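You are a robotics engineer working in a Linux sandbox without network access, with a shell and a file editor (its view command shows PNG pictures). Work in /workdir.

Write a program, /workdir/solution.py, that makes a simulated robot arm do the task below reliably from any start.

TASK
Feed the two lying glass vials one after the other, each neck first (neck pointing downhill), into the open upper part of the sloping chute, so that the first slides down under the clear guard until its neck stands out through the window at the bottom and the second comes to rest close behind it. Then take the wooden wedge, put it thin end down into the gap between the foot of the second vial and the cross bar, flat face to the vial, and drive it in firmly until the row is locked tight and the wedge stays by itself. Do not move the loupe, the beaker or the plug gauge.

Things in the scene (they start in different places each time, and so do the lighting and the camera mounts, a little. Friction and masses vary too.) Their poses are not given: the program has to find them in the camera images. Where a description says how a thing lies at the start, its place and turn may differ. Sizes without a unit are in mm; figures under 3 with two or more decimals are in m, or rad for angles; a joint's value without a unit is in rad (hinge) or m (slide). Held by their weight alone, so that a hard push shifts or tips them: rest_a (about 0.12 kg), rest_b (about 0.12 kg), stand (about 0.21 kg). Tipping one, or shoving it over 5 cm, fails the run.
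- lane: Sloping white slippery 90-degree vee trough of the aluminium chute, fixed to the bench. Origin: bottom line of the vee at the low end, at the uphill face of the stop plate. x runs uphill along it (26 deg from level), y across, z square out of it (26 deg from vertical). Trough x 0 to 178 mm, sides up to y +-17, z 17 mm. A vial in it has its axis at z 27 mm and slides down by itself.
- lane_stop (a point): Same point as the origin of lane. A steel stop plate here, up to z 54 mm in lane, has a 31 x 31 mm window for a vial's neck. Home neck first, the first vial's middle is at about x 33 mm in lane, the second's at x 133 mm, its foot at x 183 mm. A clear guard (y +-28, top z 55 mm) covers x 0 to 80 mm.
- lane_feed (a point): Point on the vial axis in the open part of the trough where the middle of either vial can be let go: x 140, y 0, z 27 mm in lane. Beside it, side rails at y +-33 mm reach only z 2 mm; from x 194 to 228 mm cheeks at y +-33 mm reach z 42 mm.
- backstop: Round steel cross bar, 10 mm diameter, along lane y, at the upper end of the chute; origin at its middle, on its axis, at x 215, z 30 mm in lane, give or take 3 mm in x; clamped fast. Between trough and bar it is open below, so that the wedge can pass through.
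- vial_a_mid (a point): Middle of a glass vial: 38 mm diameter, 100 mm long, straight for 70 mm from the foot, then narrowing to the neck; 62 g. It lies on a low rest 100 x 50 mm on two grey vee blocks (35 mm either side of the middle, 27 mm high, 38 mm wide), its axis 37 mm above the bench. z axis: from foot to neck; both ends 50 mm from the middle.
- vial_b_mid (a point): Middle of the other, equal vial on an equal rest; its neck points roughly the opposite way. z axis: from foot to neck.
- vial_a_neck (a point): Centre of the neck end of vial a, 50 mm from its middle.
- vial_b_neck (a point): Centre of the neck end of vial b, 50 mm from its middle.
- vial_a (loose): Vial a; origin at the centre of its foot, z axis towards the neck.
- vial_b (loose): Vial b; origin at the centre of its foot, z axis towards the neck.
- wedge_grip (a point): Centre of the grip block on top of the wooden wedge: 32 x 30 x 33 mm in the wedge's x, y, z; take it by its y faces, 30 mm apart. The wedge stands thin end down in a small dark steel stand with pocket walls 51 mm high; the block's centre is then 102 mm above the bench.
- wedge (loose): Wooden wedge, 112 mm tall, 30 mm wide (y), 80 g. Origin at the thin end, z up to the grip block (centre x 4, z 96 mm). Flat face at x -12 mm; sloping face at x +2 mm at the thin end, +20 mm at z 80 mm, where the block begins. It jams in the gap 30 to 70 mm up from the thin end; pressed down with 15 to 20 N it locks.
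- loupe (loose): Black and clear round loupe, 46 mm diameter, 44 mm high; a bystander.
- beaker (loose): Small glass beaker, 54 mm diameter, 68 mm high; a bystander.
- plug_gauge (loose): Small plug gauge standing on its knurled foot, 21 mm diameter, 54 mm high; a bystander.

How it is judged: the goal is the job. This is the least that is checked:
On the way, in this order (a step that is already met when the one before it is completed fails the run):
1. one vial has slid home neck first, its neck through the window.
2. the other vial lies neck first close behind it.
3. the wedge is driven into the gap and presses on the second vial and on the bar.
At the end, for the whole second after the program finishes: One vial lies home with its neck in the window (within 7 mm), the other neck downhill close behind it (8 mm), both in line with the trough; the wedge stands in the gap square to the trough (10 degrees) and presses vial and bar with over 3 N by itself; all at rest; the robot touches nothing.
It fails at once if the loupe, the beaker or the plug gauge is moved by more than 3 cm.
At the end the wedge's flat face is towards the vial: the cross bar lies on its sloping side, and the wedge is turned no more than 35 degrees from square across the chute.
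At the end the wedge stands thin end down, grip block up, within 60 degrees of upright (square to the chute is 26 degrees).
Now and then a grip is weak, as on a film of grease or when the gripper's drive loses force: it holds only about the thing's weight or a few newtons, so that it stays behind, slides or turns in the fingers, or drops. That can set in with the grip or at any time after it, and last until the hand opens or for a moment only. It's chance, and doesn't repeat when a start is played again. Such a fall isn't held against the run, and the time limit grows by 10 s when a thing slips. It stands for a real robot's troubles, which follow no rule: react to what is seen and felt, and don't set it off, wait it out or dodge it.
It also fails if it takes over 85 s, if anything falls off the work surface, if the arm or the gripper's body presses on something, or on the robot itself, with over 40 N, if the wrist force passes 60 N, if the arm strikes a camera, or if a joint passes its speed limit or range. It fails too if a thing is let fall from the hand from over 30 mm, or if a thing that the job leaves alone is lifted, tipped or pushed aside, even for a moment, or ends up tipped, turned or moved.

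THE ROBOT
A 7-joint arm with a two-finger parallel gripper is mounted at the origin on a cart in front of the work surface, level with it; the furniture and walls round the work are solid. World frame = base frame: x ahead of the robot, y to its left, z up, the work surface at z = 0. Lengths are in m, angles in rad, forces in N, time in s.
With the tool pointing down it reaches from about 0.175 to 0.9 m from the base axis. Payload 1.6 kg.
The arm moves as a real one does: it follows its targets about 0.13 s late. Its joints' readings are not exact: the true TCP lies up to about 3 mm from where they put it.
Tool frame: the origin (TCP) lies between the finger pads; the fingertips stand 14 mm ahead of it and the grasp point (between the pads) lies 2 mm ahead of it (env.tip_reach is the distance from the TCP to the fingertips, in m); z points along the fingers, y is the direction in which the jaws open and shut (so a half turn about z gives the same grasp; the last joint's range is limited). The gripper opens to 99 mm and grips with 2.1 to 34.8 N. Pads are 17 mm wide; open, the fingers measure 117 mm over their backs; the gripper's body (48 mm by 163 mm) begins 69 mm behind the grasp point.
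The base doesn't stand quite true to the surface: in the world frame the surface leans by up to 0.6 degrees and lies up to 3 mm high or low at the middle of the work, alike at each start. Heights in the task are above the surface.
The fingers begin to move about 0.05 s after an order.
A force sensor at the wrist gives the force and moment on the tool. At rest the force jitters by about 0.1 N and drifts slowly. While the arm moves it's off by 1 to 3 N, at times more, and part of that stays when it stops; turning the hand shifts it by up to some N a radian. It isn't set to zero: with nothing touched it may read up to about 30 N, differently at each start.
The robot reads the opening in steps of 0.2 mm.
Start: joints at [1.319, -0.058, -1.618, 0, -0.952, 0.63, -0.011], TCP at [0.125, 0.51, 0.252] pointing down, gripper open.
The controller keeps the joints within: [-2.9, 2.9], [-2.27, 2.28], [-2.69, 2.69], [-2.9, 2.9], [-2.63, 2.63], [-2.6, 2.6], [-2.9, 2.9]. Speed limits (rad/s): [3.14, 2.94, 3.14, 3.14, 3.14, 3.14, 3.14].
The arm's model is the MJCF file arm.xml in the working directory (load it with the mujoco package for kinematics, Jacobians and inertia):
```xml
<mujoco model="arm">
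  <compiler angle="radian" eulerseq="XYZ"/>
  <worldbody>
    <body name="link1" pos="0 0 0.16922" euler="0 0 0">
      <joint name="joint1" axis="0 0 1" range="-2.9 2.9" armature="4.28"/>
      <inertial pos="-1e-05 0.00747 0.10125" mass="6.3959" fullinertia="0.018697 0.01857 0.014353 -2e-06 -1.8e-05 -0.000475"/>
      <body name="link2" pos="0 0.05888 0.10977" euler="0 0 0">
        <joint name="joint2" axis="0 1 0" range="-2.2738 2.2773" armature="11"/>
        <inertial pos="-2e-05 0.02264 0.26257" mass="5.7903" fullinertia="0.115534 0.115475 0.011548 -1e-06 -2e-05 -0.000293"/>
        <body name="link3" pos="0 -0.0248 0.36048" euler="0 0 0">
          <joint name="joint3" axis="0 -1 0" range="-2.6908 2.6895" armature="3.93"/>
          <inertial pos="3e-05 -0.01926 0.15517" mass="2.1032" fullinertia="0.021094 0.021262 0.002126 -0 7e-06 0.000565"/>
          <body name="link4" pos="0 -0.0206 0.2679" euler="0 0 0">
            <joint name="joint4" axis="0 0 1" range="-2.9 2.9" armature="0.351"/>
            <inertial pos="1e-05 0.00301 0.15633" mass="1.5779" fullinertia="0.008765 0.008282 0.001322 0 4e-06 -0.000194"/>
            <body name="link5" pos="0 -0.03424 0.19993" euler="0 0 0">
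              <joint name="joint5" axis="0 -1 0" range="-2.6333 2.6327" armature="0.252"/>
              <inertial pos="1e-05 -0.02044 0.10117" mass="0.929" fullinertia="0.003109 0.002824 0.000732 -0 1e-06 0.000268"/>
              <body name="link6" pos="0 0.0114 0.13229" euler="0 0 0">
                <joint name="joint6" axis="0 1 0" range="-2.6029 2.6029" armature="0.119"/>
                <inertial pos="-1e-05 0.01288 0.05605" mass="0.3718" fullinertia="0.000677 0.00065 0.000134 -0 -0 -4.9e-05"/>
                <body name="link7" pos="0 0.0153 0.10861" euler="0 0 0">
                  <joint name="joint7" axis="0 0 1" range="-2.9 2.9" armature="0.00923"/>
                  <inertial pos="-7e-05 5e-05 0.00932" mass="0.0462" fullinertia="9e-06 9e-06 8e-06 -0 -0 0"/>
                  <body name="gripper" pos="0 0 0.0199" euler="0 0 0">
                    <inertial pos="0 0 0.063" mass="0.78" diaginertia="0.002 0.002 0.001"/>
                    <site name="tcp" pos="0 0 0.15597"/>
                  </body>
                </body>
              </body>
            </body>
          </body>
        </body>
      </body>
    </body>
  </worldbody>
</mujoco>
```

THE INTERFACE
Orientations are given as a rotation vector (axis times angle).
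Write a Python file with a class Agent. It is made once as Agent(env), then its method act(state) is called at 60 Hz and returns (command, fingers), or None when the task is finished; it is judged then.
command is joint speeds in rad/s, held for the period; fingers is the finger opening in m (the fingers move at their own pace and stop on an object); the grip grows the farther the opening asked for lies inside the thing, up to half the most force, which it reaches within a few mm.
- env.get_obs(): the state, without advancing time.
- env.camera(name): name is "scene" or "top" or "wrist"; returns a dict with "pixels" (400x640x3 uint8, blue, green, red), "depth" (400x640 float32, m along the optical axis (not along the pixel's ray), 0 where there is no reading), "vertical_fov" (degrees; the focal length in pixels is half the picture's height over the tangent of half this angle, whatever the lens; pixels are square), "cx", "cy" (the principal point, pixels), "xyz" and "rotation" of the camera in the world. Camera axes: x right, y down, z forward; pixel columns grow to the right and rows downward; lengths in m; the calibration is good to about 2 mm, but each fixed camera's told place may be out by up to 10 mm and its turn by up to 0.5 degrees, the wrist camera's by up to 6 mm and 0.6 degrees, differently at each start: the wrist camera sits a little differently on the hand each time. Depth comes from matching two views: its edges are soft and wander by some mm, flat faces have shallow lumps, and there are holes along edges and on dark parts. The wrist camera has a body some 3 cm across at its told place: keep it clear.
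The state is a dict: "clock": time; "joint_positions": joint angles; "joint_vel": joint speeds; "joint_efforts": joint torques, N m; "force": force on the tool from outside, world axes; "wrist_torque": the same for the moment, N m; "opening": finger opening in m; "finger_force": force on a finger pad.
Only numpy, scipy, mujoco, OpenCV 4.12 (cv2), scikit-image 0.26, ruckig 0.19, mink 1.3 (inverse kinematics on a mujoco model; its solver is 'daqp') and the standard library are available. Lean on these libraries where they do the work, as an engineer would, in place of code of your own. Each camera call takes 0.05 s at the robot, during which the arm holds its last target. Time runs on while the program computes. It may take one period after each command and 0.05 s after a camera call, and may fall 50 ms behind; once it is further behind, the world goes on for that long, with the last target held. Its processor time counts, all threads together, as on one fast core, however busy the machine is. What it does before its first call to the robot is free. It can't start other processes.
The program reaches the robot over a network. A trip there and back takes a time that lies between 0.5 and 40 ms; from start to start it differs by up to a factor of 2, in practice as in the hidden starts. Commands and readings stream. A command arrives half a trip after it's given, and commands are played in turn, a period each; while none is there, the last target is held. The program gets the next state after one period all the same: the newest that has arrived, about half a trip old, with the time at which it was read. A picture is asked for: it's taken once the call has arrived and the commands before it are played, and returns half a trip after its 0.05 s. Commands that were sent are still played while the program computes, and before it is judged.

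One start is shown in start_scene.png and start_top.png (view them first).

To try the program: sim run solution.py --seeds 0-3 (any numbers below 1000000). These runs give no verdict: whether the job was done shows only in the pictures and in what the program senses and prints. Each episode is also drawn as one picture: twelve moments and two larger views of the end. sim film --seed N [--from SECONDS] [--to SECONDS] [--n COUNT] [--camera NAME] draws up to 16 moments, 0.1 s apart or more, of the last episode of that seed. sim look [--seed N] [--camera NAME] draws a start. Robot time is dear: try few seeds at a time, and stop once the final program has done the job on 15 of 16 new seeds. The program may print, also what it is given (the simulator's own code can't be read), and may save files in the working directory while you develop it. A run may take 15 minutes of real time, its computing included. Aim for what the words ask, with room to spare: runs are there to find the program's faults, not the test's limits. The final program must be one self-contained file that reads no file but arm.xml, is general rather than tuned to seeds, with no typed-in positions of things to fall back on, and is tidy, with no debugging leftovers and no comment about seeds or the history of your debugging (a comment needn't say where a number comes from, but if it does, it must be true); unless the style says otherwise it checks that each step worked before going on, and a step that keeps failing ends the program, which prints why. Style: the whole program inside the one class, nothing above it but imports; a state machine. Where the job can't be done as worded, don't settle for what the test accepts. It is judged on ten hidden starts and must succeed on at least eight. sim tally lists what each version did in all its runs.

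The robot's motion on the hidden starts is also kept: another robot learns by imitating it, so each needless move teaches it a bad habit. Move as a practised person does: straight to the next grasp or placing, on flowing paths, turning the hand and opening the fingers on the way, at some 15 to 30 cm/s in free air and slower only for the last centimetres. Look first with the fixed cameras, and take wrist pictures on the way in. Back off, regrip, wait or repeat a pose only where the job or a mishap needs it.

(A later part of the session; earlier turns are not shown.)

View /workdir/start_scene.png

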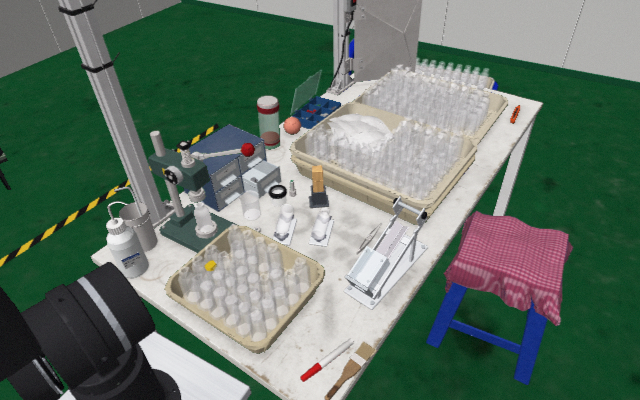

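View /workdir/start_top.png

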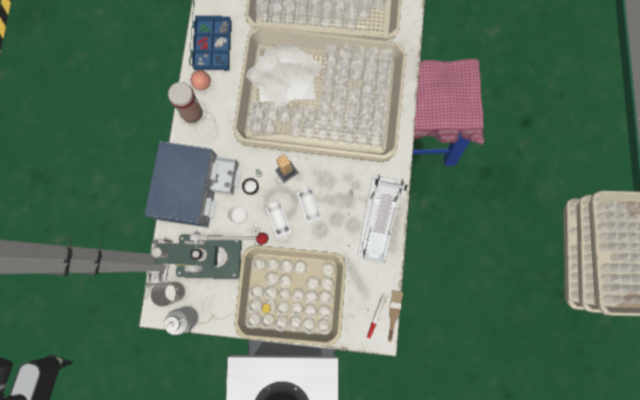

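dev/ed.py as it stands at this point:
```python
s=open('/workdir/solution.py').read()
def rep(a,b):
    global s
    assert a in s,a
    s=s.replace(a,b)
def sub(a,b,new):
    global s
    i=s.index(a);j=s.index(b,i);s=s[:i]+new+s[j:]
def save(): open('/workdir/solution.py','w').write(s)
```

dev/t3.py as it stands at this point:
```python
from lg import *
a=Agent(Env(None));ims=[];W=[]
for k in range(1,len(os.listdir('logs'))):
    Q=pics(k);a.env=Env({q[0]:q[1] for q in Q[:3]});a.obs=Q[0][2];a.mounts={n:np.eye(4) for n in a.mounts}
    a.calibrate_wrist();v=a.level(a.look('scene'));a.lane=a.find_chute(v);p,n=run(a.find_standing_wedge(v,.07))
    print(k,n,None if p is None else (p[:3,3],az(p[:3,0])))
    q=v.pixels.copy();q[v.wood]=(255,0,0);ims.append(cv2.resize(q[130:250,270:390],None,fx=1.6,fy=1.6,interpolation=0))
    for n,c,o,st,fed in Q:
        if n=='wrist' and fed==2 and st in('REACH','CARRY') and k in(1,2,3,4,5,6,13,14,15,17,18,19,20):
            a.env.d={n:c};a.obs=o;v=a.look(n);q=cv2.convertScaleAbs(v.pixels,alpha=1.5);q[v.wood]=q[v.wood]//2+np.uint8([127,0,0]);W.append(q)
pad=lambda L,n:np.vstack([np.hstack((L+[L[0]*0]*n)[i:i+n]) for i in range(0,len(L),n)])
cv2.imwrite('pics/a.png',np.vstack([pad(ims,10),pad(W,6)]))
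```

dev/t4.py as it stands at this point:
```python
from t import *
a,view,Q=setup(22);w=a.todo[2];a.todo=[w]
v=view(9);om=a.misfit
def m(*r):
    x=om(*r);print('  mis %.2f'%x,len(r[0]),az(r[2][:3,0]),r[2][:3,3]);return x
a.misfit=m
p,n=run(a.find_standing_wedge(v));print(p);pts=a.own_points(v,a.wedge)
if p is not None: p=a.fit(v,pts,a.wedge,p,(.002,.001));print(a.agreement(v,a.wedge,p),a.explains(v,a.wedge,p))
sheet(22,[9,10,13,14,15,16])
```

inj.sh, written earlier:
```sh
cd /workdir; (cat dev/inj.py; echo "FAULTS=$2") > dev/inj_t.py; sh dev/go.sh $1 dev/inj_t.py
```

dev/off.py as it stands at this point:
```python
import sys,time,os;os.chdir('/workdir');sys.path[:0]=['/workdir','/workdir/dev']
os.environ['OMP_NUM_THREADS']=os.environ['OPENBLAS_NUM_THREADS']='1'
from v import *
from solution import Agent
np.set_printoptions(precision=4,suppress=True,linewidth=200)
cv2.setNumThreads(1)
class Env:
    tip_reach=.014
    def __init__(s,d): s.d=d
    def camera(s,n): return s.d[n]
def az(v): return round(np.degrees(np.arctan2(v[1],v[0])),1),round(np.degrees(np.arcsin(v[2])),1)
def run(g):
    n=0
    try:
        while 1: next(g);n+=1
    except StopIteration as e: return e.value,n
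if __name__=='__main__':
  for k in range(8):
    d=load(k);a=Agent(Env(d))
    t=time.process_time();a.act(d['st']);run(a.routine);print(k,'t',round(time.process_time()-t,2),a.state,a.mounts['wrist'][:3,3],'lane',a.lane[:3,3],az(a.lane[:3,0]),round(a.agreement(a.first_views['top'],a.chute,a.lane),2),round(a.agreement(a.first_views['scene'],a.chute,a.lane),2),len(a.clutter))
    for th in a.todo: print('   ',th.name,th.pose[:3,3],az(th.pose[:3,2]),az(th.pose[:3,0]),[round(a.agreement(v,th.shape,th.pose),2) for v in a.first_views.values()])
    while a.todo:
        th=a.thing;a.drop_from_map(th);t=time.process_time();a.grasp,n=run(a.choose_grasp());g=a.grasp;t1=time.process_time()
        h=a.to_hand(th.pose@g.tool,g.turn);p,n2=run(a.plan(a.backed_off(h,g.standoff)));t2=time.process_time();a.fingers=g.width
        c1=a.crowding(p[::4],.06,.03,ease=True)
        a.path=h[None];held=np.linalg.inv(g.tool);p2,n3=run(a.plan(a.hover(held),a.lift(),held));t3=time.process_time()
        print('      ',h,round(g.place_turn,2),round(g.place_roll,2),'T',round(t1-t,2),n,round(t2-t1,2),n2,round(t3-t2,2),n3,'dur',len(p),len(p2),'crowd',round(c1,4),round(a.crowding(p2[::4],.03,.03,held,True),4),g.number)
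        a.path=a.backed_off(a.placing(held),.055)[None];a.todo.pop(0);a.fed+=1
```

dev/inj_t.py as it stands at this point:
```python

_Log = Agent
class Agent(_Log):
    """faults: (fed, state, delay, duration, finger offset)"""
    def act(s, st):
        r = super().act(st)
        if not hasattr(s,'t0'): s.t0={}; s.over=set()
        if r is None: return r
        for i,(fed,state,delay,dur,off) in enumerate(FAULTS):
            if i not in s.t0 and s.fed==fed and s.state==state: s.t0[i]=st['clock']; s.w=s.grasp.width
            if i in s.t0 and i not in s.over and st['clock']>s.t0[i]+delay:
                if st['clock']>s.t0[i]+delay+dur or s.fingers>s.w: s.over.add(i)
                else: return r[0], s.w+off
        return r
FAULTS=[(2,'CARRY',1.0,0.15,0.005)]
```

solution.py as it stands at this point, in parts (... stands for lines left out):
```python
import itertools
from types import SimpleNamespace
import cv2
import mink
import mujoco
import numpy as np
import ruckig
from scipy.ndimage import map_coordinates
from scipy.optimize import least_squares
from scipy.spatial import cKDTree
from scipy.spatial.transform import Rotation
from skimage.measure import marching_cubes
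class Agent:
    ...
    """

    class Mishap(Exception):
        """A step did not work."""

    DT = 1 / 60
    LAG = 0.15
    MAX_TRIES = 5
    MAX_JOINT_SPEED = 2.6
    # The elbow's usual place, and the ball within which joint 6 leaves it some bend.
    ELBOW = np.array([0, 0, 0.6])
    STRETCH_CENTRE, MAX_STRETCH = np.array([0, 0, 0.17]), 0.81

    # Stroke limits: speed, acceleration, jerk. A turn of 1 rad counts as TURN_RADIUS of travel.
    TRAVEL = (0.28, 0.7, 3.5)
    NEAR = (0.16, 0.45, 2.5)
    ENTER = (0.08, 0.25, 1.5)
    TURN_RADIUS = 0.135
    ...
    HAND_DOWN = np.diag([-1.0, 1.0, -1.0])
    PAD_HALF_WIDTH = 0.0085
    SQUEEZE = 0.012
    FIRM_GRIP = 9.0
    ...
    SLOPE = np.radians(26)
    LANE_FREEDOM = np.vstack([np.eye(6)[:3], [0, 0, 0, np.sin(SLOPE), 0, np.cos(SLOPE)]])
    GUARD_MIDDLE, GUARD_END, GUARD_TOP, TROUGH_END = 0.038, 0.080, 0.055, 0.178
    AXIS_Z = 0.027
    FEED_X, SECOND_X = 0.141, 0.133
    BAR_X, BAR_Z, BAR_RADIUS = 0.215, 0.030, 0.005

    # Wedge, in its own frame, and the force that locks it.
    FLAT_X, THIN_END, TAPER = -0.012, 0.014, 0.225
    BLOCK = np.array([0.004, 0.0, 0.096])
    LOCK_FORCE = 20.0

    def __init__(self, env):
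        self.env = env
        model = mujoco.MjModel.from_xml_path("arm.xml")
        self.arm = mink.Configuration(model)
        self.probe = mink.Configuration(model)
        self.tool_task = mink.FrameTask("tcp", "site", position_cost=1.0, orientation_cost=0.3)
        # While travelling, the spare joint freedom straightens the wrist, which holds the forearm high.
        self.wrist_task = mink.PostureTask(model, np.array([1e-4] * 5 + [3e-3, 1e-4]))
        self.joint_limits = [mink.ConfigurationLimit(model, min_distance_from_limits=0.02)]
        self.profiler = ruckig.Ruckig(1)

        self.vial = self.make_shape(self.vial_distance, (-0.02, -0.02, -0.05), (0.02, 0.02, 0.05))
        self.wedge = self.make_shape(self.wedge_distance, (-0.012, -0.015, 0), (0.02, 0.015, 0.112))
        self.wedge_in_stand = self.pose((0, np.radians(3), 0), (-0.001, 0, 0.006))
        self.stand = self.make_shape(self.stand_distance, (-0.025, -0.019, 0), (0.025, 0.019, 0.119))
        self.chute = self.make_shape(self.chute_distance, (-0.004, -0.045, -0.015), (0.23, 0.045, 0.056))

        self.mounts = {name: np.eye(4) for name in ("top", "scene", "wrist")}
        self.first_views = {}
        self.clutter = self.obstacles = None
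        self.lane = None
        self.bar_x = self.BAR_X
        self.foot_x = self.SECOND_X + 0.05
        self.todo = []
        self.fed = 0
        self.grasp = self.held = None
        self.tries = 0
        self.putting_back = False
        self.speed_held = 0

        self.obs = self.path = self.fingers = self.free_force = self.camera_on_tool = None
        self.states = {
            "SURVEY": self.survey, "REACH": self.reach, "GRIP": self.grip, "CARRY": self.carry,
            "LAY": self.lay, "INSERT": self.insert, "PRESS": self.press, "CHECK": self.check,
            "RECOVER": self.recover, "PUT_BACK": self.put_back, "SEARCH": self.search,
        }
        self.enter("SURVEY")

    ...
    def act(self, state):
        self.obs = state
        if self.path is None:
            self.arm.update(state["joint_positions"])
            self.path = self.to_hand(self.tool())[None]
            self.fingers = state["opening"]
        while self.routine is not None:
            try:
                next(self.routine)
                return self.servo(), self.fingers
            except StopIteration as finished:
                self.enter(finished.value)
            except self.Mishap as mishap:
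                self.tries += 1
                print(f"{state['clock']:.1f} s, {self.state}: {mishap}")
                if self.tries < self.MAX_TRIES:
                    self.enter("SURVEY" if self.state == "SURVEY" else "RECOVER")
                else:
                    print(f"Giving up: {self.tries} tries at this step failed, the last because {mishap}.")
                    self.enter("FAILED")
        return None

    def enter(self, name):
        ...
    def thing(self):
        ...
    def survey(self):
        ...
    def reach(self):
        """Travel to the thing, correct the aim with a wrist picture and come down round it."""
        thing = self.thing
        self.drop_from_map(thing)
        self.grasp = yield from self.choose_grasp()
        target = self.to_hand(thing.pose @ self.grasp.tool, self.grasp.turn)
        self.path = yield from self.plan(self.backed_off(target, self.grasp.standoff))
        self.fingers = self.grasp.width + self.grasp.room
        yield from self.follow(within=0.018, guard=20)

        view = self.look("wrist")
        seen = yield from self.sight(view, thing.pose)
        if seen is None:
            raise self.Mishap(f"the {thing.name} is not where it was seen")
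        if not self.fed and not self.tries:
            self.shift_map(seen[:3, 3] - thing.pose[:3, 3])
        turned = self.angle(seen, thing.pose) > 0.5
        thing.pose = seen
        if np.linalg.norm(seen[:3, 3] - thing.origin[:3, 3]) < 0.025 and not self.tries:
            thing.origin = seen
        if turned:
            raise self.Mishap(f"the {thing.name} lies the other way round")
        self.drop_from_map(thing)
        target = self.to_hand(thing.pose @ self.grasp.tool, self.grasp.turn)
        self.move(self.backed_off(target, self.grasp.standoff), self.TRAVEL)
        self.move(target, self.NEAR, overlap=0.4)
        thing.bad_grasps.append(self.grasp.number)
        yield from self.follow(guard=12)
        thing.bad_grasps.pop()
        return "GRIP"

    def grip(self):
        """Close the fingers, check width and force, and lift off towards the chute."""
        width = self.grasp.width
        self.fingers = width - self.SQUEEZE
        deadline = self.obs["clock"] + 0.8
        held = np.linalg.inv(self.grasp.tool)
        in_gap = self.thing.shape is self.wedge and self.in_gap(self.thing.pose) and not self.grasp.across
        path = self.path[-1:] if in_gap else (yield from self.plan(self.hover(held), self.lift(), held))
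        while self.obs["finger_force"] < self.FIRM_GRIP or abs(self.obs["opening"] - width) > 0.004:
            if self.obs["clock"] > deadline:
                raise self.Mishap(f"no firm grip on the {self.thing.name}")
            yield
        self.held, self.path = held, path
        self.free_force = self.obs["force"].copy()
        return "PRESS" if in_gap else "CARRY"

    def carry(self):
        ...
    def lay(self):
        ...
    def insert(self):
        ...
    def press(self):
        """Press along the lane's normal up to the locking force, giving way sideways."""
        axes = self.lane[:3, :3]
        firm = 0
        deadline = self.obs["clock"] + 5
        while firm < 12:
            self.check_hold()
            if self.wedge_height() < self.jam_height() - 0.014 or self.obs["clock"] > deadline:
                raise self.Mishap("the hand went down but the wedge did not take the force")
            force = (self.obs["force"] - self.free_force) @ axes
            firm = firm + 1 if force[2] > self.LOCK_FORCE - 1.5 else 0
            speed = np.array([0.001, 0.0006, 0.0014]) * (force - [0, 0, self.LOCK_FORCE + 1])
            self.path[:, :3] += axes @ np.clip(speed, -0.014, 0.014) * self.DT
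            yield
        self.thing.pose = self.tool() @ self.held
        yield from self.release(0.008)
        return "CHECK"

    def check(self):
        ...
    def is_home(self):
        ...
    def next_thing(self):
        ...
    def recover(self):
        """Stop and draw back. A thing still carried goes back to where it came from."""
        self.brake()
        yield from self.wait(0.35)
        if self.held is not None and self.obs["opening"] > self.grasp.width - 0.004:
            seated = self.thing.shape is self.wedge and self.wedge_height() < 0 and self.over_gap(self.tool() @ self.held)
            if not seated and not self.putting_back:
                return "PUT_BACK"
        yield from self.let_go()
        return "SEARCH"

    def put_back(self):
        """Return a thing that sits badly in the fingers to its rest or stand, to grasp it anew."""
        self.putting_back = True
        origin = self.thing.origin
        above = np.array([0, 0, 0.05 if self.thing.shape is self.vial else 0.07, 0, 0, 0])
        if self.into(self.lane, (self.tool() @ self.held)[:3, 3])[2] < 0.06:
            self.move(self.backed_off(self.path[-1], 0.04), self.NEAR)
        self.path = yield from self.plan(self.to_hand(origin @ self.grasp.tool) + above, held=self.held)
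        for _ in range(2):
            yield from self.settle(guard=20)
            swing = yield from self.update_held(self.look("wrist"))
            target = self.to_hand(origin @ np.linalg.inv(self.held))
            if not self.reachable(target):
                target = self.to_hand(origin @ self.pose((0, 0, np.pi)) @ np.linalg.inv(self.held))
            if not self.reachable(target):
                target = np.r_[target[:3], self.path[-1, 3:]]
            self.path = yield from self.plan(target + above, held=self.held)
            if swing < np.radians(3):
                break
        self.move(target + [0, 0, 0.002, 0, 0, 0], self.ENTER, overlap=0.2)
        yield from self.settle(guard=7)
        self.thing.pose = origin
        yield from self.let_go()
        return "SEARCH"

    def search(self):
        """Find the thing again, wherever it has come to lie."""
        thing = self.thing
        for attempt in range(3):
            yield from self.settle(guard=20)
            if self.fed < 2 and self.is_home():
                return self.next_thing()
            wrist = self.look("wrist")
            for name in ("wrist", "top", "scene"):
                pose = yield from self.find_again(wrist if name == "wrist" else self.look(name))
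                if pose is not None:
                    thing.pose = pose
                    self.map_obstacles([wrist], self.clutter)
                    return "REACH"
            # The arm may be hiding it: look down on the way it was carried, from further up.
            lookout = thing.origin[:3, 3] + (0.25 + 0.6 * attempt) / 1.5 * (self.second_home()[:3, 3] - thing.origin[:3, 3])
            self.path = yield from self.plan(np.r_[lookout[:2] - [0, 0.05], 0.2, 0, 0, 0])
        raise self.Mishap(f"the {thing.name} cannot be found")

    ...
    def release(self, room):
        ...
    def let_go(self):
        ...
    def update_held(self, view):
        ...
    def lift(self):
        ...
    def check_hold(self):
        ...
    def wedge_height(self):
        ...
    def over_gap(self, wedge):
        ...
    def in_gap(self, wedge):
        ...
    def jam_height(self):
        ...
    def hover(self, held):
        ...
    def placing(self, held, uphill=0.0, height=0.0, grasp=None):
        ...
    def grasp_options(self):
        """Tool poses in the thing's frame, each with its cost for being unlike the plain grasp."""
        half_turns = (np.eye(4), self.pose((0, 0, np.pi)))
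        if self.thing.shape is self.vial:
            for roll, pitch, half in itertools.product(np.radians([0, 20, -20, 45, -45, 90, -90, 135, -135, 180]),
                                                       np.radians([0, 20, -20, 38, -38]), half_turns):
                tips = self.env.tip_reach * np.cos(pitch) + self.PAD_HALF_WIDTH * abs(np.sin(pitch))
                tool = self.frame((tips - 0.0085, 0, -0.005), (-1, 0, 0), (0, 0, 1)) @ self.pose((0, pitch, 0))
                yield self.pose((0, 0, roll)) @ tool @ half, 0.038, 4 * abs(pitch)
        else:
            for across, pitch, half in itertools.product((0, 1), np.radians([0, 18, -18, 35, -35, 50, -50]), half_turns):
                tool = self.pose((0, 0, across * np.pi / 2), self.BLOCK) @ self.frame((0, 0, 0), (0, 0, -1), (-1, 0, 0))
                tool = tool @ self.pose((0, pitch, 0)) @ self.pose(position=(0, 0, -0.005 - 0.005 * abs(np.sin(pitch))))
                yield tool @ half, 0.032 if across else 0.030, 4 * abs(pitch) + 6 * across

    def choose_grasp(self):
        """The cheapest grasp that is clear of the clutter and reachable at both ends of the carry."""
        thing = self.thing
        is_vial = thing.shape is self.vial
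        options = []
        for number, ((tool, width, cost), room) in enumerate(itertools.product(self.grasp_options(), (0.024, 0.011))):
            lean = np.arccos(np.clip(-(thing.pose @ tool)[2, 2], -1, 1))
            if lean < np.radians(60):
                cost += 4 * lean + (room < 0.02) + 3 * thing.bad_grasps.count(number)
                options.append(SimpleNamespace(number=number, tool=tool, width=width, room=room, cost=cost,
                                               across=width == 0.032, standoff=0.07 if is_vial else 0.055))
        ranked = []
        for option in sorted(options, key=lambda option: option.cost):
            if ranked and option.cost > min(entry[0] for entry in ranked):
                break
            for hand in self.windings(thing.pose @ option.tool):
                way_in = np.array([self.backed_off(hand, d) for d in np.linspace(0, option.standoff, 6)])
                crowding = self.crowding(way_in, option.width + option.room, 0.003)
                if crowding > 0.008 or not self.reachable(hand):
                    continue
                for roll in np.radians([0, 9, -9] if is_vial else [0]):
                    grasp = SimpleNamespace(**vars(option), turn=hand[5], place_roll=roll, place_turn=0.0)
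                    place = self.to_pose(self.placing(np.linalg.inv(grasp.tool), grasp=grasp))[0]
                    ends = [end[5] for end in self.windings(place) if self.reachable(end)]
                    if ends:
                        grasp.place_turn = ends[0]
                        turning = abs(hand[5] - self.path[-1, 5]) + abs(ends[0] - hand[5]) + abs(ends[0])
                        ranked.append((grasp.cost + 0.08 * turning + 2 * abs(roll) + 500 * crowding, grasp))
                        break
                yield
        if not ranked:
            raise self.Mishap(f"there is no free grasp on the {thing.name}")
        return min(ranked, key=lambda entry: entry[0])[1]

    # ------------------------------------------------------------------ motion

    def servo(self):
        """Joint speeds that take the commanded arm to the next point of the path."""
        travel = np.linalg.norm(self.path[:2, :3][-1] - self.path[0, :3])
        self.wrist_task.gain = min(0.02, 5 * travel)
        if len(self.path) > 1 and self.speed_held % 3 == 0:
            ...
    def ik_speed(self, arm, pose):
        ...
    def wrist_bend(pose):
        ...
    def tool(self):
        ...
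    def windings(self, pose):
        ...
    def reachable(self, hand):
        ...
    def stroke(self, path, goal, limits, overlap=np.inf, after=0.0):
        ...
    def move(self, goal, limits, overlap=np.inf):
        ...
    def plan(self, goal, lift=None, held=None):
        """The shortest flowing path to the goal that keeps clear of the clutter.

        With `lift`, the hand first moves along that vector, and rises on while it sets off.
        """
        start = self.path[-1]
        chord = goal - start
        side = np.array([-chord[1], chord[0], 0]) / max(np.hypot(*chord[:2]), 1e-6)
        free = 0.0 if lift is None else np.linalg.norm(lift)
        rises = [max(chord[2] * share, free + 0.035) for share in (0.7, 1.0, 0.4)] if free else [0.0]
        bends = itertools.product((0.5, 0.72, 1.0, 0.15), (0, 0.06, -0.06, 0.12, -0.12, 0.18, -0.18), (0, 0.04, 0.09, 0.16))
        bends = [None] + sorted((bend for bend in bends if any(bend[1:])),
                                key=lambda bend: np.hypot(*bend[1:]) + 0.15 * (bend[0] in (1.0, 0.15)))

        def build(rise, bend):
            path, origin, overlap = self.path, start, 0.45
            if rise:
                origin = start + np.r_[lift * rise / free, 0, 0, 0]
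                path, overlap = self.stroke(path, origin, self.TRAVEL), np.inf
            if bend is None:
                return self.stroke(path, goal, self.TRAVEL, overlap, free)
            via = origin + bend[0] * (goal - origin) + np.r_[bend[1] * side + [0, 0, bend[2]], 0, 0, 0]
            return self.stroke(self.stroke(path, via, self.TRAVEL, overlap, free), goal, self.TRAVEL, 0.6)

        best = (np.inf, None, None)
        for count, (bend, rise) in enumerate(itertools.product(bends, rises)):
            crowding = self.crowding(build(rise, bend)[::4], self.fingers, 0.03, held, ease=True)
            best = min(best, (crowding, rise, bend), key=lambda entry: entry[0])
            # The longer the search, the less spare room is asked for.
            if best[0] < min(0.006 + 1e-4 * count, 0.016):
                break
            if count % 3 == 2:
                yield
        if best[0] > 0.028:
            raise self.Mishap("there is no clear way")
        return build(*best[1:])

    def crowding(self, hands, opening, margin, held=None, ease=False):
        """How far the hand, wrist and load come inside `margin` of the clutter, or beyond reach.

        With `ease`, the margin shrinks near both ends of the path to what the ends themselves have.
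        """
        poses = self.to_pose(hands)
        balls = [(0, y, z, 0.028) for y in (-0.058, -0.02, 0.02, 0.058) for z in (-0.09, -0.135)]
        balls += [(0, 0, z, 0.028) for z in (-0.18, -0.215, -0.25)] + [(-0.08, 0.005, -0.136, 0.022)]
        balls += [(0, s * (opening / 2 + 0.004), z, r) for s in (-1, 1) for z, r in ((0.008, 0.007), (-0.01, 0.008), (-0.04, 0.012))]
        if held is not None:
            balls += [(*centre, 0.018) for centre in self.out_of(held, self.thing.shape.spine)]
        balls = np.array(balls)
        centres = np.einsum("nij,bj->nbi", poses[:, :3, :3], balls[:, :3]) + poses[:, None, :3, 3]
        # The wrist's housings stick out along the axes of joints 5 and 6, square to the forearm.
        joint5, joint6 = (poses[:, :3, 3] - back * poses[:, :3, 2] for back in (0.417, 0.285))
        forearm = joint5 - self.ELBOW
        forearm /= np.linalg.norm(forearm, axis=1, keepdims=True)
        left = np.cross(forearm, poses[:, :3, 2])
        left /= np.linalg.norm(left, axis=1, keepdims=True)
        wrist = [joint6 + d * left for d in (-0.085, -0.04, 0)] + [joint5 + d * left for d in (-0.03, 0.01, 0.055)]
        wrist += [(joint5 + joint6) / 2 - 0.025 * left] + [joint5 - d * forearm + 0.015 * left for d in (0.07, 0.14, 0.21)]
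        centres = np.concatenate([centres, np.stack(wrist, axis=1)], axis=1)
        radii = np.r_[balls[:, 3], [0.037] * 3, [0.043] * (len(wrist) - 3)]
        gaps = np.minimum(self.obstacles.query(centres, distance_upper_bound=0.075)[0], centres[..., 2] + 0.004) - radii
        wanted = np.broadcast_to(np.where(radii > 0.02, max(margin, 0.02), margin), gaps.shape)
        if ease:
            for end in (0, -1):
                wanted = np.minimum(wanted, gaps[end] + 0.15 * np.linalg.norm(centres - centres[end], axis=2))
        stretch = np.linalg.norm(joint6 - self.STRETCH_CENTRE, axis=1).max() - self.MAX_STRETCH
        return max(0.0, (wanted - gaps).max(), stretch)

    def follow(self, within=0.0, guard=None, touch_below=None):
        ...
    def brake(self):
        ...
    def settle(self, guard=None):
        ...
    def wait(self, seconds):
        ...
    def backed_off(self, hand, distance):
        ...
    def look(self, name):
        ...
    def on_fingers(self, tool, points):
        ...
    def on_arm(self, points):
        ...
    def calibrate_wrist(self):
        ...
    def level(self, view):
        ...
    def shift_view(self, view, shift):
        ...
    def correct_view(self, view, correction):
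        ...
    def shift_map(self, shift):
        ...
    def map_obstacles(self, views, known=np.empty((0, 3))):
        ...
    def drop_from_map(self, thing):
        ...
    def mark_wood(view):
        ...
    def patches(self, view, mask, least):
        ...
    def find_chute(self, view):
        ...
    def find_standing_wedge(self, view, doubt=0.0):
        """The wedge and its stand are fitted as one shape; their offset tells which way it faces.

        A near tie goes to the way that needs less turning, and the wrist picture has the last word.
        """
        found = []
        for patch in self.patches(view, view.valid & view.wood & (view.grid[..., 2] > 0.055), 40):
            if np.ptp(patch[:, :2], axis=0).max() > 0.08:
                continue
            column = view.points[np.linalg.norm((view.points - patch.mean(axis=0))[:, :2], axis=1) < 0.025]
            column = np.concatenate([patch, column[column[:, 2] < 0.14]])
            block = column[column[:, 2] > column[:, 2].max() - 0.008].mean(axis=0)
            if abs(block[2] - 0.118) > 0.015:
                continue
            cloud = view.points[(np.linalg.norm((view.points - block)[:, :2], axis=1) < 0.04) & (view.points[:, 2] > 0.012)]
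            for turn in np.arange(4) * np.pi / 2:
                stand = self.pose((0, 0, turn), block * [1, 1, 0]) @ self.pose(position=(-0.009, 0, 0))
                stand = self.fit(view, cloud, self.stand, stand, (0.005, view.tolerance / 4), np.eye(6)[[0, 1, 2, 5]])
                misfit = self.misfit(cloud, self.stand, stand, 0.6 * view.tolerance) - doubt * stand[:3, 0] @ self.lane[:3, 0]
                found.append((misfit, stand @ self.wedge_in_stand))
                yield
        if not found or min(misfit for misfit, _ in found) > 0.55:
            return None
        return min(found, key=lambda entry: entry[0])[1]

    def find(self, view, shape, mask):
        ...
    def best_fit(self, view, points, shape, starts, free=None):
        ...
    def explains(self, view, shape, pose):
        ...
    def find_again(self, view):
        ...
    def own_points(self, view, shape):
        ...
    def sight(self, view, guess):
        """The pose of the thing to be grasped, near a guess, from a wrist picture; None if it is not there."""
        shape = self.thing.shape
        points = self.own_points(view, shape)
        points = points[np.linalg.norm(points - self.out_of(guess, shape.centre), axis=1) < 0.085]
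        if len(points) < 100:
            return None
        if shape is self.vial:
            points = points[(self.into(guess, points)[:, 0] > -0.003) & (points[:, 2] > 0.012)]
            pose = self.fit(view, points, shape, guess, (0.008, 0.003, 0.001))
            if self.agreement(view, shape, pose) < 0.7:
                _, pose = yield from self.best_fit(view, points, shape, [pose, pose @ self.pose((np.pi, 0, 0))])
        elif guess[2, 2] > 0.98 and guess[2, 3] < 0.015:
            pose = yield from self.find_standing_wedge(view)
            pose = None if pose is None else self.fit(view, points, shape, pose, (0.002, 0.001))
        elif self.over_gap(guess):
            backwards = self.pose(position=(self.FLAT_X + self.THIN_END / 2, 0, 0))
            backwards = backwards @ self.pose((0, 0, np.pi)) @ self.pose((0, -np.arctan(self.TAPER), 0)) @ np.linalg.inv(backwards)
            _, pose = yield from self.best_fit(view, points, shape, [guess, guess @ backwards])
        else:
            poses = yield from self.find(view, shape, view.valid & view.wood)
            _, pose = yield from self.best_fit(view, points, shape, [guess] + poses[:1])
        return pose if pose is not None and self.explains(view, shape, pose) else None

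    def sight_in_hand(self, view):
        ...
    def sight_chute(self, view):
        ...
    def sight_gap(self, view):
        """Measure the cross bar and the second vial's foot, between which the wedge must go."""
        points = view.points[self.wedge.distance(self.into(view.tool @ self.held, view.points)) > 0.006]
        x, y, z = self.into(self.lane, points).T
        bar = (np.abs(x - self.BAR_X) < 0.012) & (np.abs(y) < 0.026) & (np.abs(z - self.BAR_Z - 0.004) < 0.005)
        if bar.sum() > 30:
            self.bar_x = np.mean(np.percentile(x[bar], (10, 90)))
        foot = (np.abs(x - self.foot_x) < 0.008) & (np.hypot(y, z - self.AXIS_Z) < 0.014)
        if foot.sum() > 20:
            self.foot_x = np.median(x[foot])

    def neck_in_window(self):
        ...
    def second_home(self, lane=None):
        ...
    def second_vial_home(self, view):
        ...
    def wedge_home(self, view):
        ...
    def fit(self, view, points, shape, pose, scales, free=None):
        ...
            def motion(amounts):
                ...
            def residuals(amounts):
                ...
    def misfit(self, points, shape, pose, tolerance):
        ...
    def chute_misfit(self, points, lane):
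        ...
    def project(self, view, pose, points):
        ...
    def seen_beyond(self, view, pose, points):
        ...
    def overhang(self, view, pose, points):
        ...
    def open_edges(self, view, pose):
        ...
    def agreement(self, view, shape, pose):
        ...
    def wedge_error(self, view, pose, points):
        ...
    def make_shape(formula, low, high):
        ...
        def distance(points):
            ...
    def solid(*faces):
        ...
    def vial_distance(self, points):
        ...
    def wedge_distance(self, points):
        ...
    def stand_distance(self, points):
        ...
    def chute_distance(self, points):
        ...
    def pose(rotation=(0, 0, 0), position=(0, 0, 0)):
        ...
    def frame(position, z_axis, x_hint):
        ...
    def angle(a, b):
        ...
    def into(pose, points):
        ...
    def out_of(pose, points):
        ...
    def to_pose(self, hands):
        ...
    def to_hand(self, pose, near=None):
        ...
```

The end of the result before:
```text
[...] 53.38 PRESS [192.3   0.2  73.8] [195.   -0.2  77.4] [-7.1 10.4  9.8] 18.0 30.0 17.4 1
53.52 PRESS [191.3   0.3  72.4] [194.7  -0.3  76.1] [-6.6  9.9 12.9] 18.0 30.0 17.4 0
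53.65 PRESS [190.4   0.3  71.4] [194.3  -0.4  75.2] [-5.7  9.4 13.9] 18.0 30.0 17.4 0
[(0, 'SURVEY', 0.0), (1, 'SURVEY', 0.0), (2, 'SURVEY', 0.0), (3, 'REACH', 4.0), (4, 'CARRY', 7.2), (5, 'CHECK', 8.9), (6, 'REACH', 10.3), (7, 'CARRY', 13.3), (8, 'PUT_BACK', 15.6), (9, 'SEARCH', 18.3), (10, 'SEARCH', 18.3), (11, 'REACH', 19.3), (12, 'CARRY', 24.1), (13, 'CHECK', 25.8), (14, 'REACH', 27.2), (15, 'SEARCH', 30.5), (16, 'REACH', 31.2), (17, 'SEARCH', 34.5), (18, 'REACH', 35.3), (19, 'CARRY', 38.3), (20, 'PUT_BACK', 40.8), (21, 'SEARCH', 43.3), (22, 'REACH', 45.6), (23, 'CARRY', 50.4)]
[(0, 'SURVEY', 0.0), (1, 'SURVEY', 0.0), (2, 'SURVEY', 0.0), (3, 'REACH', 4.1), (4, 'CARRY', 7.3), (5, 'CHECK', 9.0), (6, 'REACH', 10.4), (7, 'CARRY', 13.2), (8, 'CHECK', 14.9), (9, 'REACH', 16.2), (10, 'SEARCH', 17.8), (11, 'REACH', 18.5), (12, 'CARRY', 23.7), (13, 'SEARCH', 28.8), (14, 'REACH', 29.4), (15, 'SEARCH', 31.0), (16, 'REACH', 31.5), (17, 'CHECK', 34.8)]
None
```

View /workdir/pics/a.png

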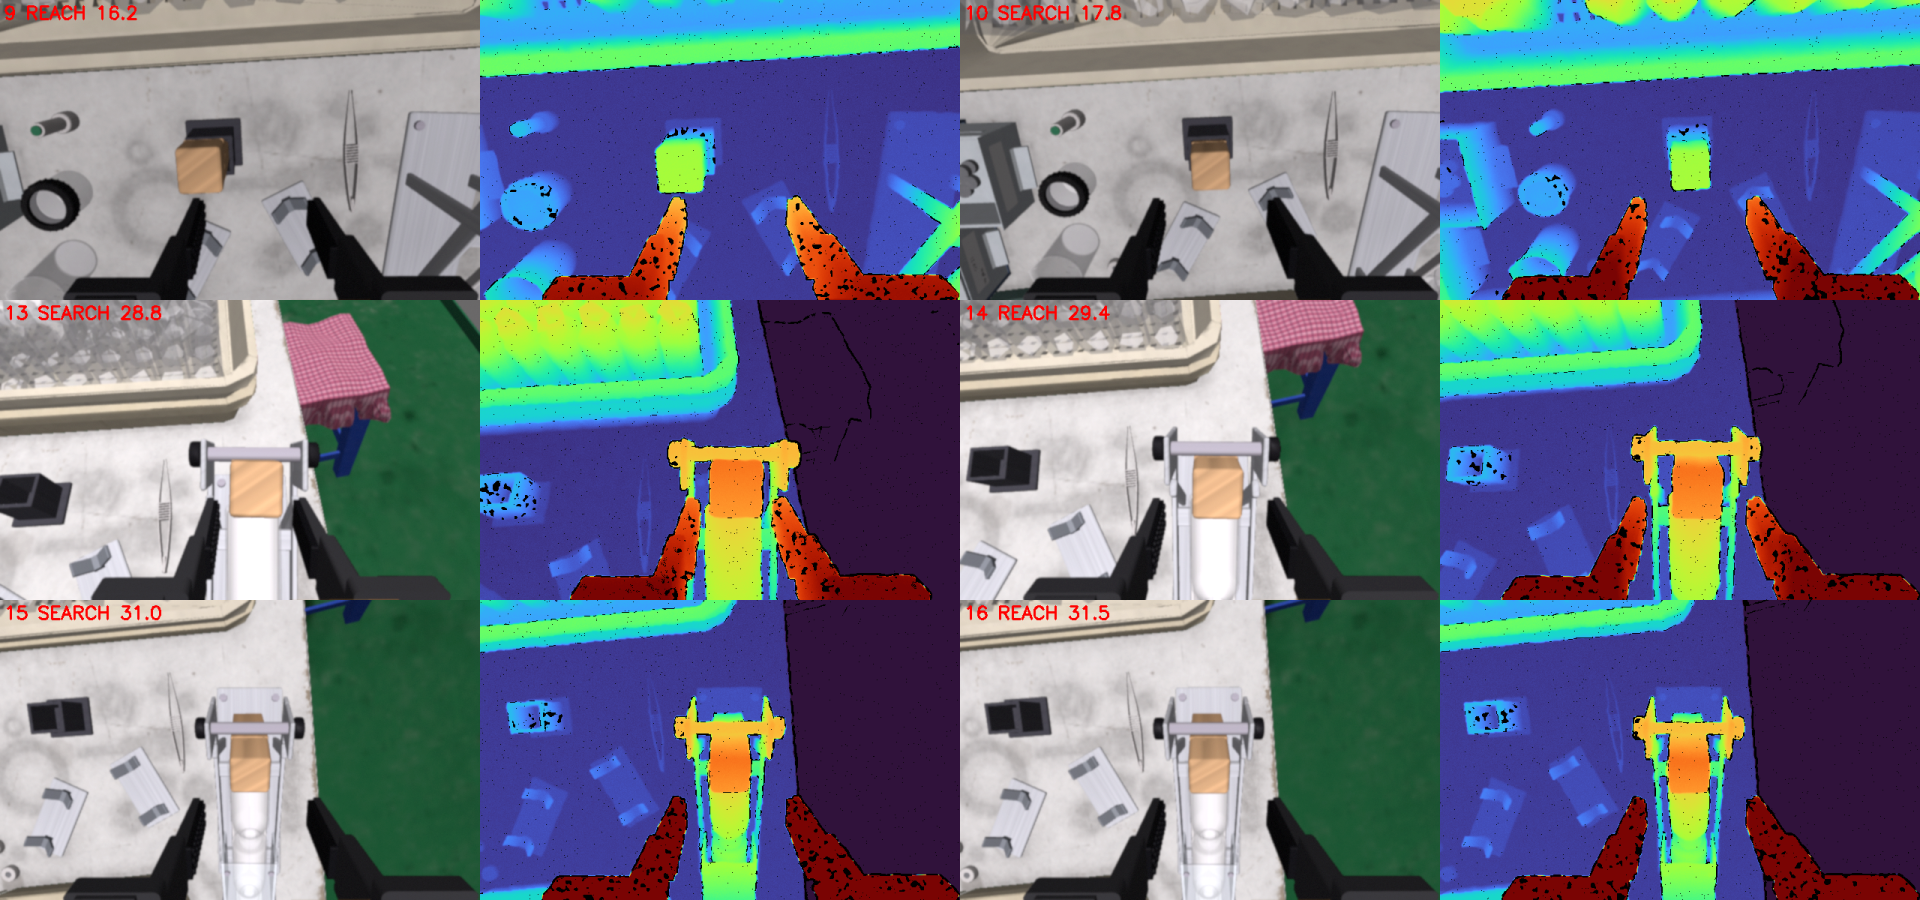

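```bash
cd /workdir/dev; cat > e11.py <<'E'
from ed import *
rep("MAX_TRIES = 5","MAX_TRIES = 7")
sub("            column = np.concatenate([patch","            if abs(block[2]",'''            heights = column[:, 2] - np.percentile(column[:, 2], 90) if len(column) else np.empty(0)
            block = np.mean(column[np.abs(heights) < 0.005], axis=0) if np.any(np.abs(heights) < 0.005) else np.zeros(3)
''')
sub("            column = view.points[np.linalg.norm((view.points - patch","            cloud = view.points",'''            column = view.points[np.linalg.norm((view.points - patch.mean(axis=0))[:, :2], axis=1) < 0.025]
            top = column[np.abs(column[:, 2] - self.STANDING_HEIGHT) < 0.009]
            if len(top) < 15:
                continue
            block = np.median(top, axis=0)
''')
rep("    LOCK_FORCE = 20.0\n","    STANDING_HEIGHT = 0.118\n    LOCK_FORCE = 20.0\n")
# press
rep('''            if self.wedge_height() < self.jam_height() - 0.014 or self.obs["clock"] > deadline:
                raise self.Mishap("the hand went down but the wedge did not take the force")
            force = (self.obs["force"] - self.free_force) @ axes
''','''            force = (self.obs["force"] - self.free_force) @ axes
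            floor = self.jam_height() - (0.013 if force[2] < self.LOCK_FORCE / 2 else 0.022)
            if self.wedge_height() < max(floor, self.DEEPEST) or self.obs["clock"] > deadline:
                raise self.Mishap("the hand went down but the wedge did not take the force")
''')
rep("    LOCK_FORCE = 20.0\n","    LOCK_FORCE = 20.0\n    # With the thin end below this lane height, the fingertips would be down at the bar.\n    DEEPEST = -0.060\n")
rep('''        if bar.sum() > 30:
            self.bar_x = np.mean(np.percentile(x[bar], (10, 90)))
''','''        if bar.sum() > 30 and np.ptp(np.percentile(x[bar], (10, 90))) > 0.004:
            self.bar_x = np.clip(np.mean(np.percentile(x[bar], (10, 90))), self.BAR_X - 0.003, self.BAR_X + 0.004)
''')
sub("            backwards = self.pose(position","        else:\n            poses",'''            _, pose = yield from self.best_fit(view, points, shape, [guess])
            if not self.in_gap(pose):
                thin_end = self.pose(position=(self.FLAT_X + self.THIN_END / 2, 0, 0))
                swapped = self.pose((0, 0, np.pi)) @ self.pose((0, -np.arctan(self.TAPER), 0))
                starts = [pose, guess @ thin_end @ swapped @ np.linalg.inv(thin_end)]
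                _, pose = yield from self.best_fit(view, points, shape, starts)
''')
rep("< 0.025 and not self.tries:","< 0.025 and self.angle(seen, thing.origin) < 0.3:")
# planner
rep("self.fingers, 0.03, held, ease=True)","self.fingers, 0.03, held, free + 0.02 if free else 0.0)")
rep("margin, held=None, ease=False):","margin, held=None, leaving=None):")
rep("        With `ease`, the margin shrinks near both ends of the path to what the ends themselves have.\n",
"        On a route, `leaving` is the distance over which fingers and load are still in the thing's\n        old place; and near both ends the margin shrinks to what the ends themselves have.\n")
rep('''        if ease:
''','''        if leaving is not None:
            gaps[(np.linalg.norm(centres - centres[0], axis=2) < leaving) & (radii < 0.02)] = margin
''')
rep('''            gaps[(np.linalg.norm(centres - centres[0], axis=2) < leaving) & (radii < 0.02)] = margin
            for end in (0, -1):
                wanted = np.minimum(wanted, gaps[end] + 0.15 * np.linalg.norm(centres - centres[end], axis=2))
''','''            for end in (0, -1):
                wanted = np.minimum(wanted, gaps[end] + 0.15 * np.linalg.norm(centres - centres[end], axis=2))
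            gaps[(np.linalg.norm(centres - centres[0], axis=2) < leaving) & (radii < 0.02)] = np.inf
''')
# parking
rep("np.radians([0, 18, -18, 35, -35, 50, -50])","np.radians([0, 18, -18, 35, -35, 50, -50, 90, -90])")
rep("        self.grasp = yield from self.choose_grasp()\n","        self.grasp = (yield from self.choose_grasp(thing.pose)) or (yield from self.choose_parking())\n")
sub("    def choose_grasp","    # ------------------------------------------------------------------ motion",'''    def choose_grasp(self, pose, parking=None):
        """The cheapest grasp that is clear and reachable at both ends of the carry, or None.

        The carry ends in the chute, or at the pose `parking` if one is given.
        """
        is_vial = self.thing.shape is self.vial
        options = []
        for number, ((tool, width, cost), room) in enumerate(itertools.product(self.grasp_options(), (0.024, 0.011))):
            lean = np.arccos(np.clip(-(pose @ tool)[2, 2], -1, 1))
            if lean < np.radians(60):
                cost = cost * (parking is None) + 4 * lean + (room < 0.02) + 3 * self.thing.bad_grasps.count(number)
                options.append(SimpleNamespace(number=number, tool=tool, width=width, room=room, cost=cost, parking=parking,
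                                               across=width == self.BLOCK_DEPTH, standoff=0.07 if is_vial else 0.055))
        ranked = []
        for option in sorted(options, key=lambda option: option.cost):
            if ranked and option.cost > min(entry[0] for entry in ranked):
                break
            for hand in self.windings(pose @ option.tool):
                crowding = self.way_in_crowding(hand, option)
                if crowding > 0.008 or not self.reachable(hand):
                    continue
                for roll in np.radians([0, 9, -9] if is_vial else [0]):
                    grasp = SimpleNamespace(**vars(option), turn=hand[5], place_roll=roll, place_turn=0.0)
                    if parking is None:
                        ends = self.windings(self.to_pose(self.placing(np.linalg.inv(grasp.tool), grasp=grasp))[0])
                    else:
                        ends = [end for end in self.windings(parking @ grasp.tool)[:1] if self.way_in_crowding(end, grasp) < 0.004]
                    turns = [end[5] for end in ends if self.reachable(end)]
                    if turns:
                        grasp.place_turn = turns[0]
                        turning = abs(hand[5] - self.path[-1, 5]) + abs(turns[0] - hand[5]) + abs(turns[0])
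                        ranked.append((grasp.cost + 0.08 * turning + 2 * abs(roll) + 500 * crowding, grasp))
                        break
                yield
        return min(ranked, key=lambda entry: entry[0])[1] if ranked else None

    def way_in_crowding(self, hand, grasp):
        way_in = np.array([self.backed_off(hand, d) for d in np.linspace(0, grasp.standoff, 6)])
        return self.crowding(way_in, grasp.width + grasp.room, 0.003)

    def choose_parking(self):
        """A grasp that moves an awkwardly fallen thing to a free spot where it can be taken properly."""
        thing = self.thing
        centre = self.out_of(thing.pose, thing.shape.centre)
        lowest = self.out_of(thing.pose, thing.shape.surface)[:, 2].min()
        heading = np.arctan2(thing.pose[1, 2], thing.pose[0, 2])
        halfway = (thing.origin[:2, 3] + self.second_home()[:2, 3]) / 2
        for turn, dx, dy in itertools.product((0, 0.5, -0.5, 1.0, -1.0), (0, -0.035, 0.035), (0, 0.03, -0.03)):
            # The wedge's block, or the vial's neck, goes roughly towards the robot.
            spot = np.r_[halfway + (dx, dy), centre[2] - lowest]
            parking = self.pose((0, 0, np.pi + turn - heading), spot) @ self.pose(position=-centre) @ thing.pose
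            if thing.shape.distance(self.into(parking, self.obstacles.data)).min() < 0.012:
                continue
            if (yield from self.choose_grasp(parking)):
                grasp = yield from self.choose_grasp(thing.pose, parking)
                if grasp:
                    return grasp
        raise self.Mishap(f"there is no free grasp on the {thing.name}")

''')
rep("0.032 if across else 0.030","self.BLOCK_DEPTH if across else self.BLOCK_WIDTH")
rep("    STANDING_HEIGHT","    BLOCK_DEPTH, BLOCK_WIDTH = 0.032, 0.030\n    STANDING_HEIGHT")
rep('''        path = self.path[-1:] if in_gap else (yield from self.plan(self.hover(held), self.lift(), held))
''','''        if in_gap:
            path, then = self.path[-1:], "PRESS"
        elif self.grasp.parking is not None:
            path, then = self.stroke(self.path, self.path[-1] + np.r_[self.lift() + [0, 0, 0.05], 0, 0, 0], self.NEAR), "PUT_DOWN"
        else:
            path, then = (yield from self.plan(self.hover(held), self.lift(), held)), "CARRY"
''')
rep('return "PRESS" if in_gap else "CARRY"','return then')
rep("PUT_BACK","PUT_DOWN");rep("put_back","put_down");rep("putting_back","putting_down")
rep('''"""Return a thing that sits badly in the fingers to its rest or stand, to grasp it anew."""''','''"""Set the thing down on its rest or stand, or on a parking spot, to grasp it anew."""''')
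rep("        origin = self.thing.origin\n","        origin = self.thing.origin if self.grasp.parking is None else self.grasp.parking\n")
rep('''        if self.into(self.lane, (self.tool() @ self.held)[:3, 3])[2] < 0.06:
''','''        x, y, z = self.into(self.lane, (self.tool() @ self.held)[:3, 3])
        if abs(y) < 0.06 and 0 < z < 0.06:
''')
rep('''        self.thing.pose = origin
        yield from self.let_go()''','''        self.thing.pose = origin
        self.tries += self.grasp.parking is not None
        yield from self.let_go()''')
rep('''        self.tries += self.grasp.parking is not None
''','')
rep('''        for turn, dx, dy in itertools.product((0, 0.5''','''        self.tries += 1
        for turn, dx, dy in itertools.product((0, 0.5''')
rep("        thing = self.thing\n        centre = self.out_of(thing.pose","        thing = self.thing\n        if self.tries >= self.MAX_TRIES:\n            raise self.Mishap(f\"the {thing.name} does not come to lie where it can be taken\")\n        centre = self.out_of(thing.pose")
save()
t=open('tail.py').read().replace("PUT_BACK","PUT_DOWN");open('tail.py','w').write(t)
t=open('off.py').read().replace("a.choose_grasp()","a.choose_grasp(th.pose)").replace("ease=True","leaving=0").replace("held,True","held,.05");open('off.py','w').write(t)
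E
python e11.py; cd ..; python dev/t3.py | sed 's/np.float64//g' | awk '{print $1,$2,$(NF-1)}' | tr '\n' ';'; python dev/t4.py | sed 's/np.float64//g'; python dev/off.py | grep "^      "; cd dev; sh inj.sh 7 "[(2,'CARRY',1.0,0.15,0.005)]"
```

```text
1 4 ((12.1),;2 4 ((-10.6),;3 4 ((-1.8),;4 4 ((13.2),;5 4 ((-1.0),;6 4 ((-4.2),;7 4 ((-9.3),;8 4 ((-4.5),;9 4 ((-16.0),;10 4 ((-9.3),;11 4 ((-4.5),;12 4 ((-16.0),;13 4 ((17.3),;14 4 ((12.6),;15 4 ((-22.6),;16 4 ((12.1),;17 4 ((-26.9),;18 4 ((-15.4),;19 4 ((-6.0),;20 4 ((9.8),;21 4 ((12.1),;22 4 ((-9.3),;23 4 ((-4.5),;  mis 0.24 1117 ((-7.6), (0.0)) [ 0.6658 -0.0589 -0.0005]
  mis 0.34 1117 ((83.0), (0.0)) [ 0.6745 -0.0675 -0.0007]
  mis 0.40 1117 ((172.4), (0.0)) [ 0.6826 -0.0611 -0.0006]
  mis 0.37 1117 ((-94.3), (0.0)) [ 0.6755 -0.057  -0.0008]
[[ 0.9898  0.1329  0.0519  0.6648]
 [-0.1327  0.9911 -0.007  -0.0588]
 [-0.0523  0.      0.9986  0.0055]
 [ 0.      0.      0.      1.    ]]
  mis 0.12 958 ((-6.7), (-3.2)) [ 0.6651 -0.0591  0.0054]
0.73 True
       [ 0.5714 -0.1082  0.0413  0.0078 -0.0516  0.1232] -0.29 0.0 T 0.12 2 0.49 14 0.06 1 dur 225 107 crowd 0.0016 0.0033 0
       [ 0.5542 -0.011   0.0414  0.0162  0.0578 -0.3106] -3.43 0.0 T 0.1 1 0.01 0 0.05 1 dur 102 149 crowd 0.0 0.0051 2
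       [ 0.7023 -0.0106  0.1055 -0.009   0.0516  0.1724] -0.29 0.0 T 0.07 1 0.03 0 0.07 1 dur 143 144 crowd 0.0006 0.0033 0
       [ 0.5505 -0.0793  0.0393 -0.0104  0.0552 -2.9429] -0.04 0.0 T 0.12 2 0.59 17 0.06 1 dur 221 153 crowd 0.0077 0.0054 0
       [ 0.5474  0.0182  0.0405  0.015  -0.0608  0.2561] -0.04 0.0 T 0.1 1 0.01 0 0.39 11 dur 102 128 crowd 0.0015 0.0095 0
       [ 0.6814  0.0141  0.1062  0.0085  0.0517 -0.1627] -0.04 0.0 T 0.06 1 0.02 0 0.09 2 dur 116 144 crowd 0.0052 0.0027 0
       [ 0.531  -0.1408  0.0396  0.0266 -0.0918  0.2727] -0.13 0.0 T 0.11 2 0.37 9 0.05 1 dur 218 99 crowd 0.0002 0.0044 0
       [ 0.5377 -0.0282  0.0404 -0.048   0.1297 -2.7854] -0.13 0.0 T 0.13 2 0.01 0 0.12 2 dur 129 151 crowd 0.0 0.0053 0
       [ 0.6921 -0.0863  0.1052 -0.0007  0.0524  0.0142] -0.13 0.0 T 0.06 1 0.02 0 0.09 2 dur 106 135 crowd 0.0048 0.0008 0
       [ 0.5593 -0.1158  0.0392  0.0045  0.0512 -0.0751] -3.43 0.0 T 0.12 1 0.44 14 0.07 1 dur 225 157 crowd 0.0007 0.005 2
       [ 0.5749  0.0154  0.0401  0.0158 -0.0539  0.2548] -0.29 0.0 T 0.1 1 0.01 0 0.06 1 dur 145 129 crowd 0.0 0.0045 0
       [ 0.6879 -0.0474  0.1063 -0.0117  0.051   0.2251] -0.29 0.0 T 0.07 1 0.02 0 0.05 1 dur 109 138 crowd 0.0005 0.0039 0
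       [ 0.5472 -0.0806  0.0408  0.0276 -0.0505  0.4553] -0.3 0.0 T 0.09 2 0.66 22 0.04 1 dur 229 108 crowd 0.0095 0.0051 0
       [ 0.5358  0.0107  0.0404 -0.0085  0.031   0.2981] -3.44 0.0 T 0.1 1 0.01 0 0.05 1 dur 101 167 crowd 0.0 0.0045 2
       [ 0.6855 -0.0933  0.107   0.002   0.0523 -0.0381] -0.3 0.0 T 0.07 1 0.02 0 0.06 1 dur 137 126 crowd 0.0016 0.004 0
       [ 0.556  -0.1116  0.04   -0.0021 -0.0059 -0.0378] -0.21 0.0 T 0.11 1 0.54 14 0.05 1 dur 223 101 crowd 0.0 0.0033 0
       [ 0.5403 -0.0159  0.0392  0.0101  0.0566 -0.2234] -3.35 0.0 T 0.08 1 0.01 0 0.04 0 dur 94 149 crowd 0.0 0.0057 2
       [ 0.6864 -0.0929  0.1067  0.0053  0.0521 -0.1007] -0.21 0.0 T 0.04 1 0.02 0 0.05 1 dur 133 122 crowd 0.0004 0.0019 0
       [ 0.5512 -0.1389  0.04   -0.0264  0.0928 -2.8716] -0.19 0.0 T 0.11 2 0.35 9 0.04 0 dur 221 142 crowd 0.0006 0.0049 0
       [ 0.5366 -0.0156  0.0382  0.2374 -0.2583 -0.5703] -0.19 0.0 T 0.24 7 0.01 0 0.05 1 dur 92 119 crowd 0.0 0.0037 40
       [ 0.676  -0.0654  0.1077  0.0071  0.0519 -0.1356] -0.19 0.0 T 0.06 1 0.02 0 0.06 1 dur 99 128 crowd 0.0 0.0035 0
       [ 0.5535 -0.1276  0.0403 -0.0261  0.0771 -2.78  ] -0.21 0.0 T 0.08 2 0.3 9 0.04 0 dur 219 139 crowd 0.0 0.0037 0
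       [ 0.5717 -0.0054  0.0396  0.0176 -0.0548  0.2915] -0.21 0.0 T 0.1 2 0.01 0 0.04 1 dur 97 121 crowd 0.0 0.0055 0
       [ 0.6834 -0.1236  0.1041  0.0045  0.0522 -0.0853] -0.21 0.0 T 0.07 1 0.02 0 0.05 1 dur 90 118 crowd 0.0003 0.0026 0
seed 7: ran (26.01 s, 0.67 s of it while the program computed)
  peaks (forces smoothed over 0.04 s; joint_speed as a share of its limit): {'wrist_N': 1.54, 'joint_speed': 0.74}
  printed:
    logs/024
    4.03 sight d [-1.4 -0.1  0.8] ag 0.88 turn -2.78 -0.21 0
    7.18 inhand [-2.1 -0.   1. ] [-0.  -0.1 -0. ] ag 0.90 ff 17.4
    7.26 chute d [ 3.8 -1.3 -1.1] [-0.4  0.  -0.8]
    10.25 sight d [2.1 0.1 0.6] ag 0.90 turn 0.29 -0.23 0
    13.09 inhand [-0.5 -0.   0.7] [-0.  0.  0.] ag 0.89 ff 17.4
    13.17 chute d [-0.7 -0.  -0.2] [-0. -0. -0.]
    16.18 sight d [-3.  -1.1 -0.2] ag 0.66 turn -0.08 -0.23 0
    18.6 s, CARRY: the wedge slipped out of the fingers
    19.22 SEARCH
    20.10 sight none
    20.10 sight none
    20.10 sight none
    20.30 find wrist (array([ 0.638, -0.173,  0.014]), array([-0.3625,  0.932 , -0.0067]), array([0.932 , 0.3625, 0.0034]))
    20.5 s, REACH: there is no free grasp on the wedge
    21.16 SEARCH
    22.04 sight none
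    22.04 sight none
    22.27 sight d [-0.8  0.1 -0.6] ag 0.56 turn -0.08 -0.23 0
    22.27 find wrist (array([ 0.6373, -0.1728,  0.0134]), array([-0.3441,  0.9389, -0.    ]), array([ 0.9387,  0.344 , -0.0236]))
    22.7 s, REACH: there is no free grasp on the wedge
    23.33 SEARCH
    24.22 sight none
    24.22 sight none
    24.44 sight d [-0.1 -0.1 -0.4] ag 0.64 turn -0.08 -0.23 0
    24.44 find wrist (array([ 0.6372, -0.173 ,  0.0131]), array([-0.3462,  0.9382,  0.0025]), array([ 0.9381,  0.3462, -0.0071]))
    24.7 s, REACH: there is no free grasp on the wedge
    Giving up: 7 tries at this step failed, the last because there is no free grasp on the wedge.
    24.70 FAILED
seed 7 drawn, picture: /workdir/pics/film_34_7.png
1 run
```

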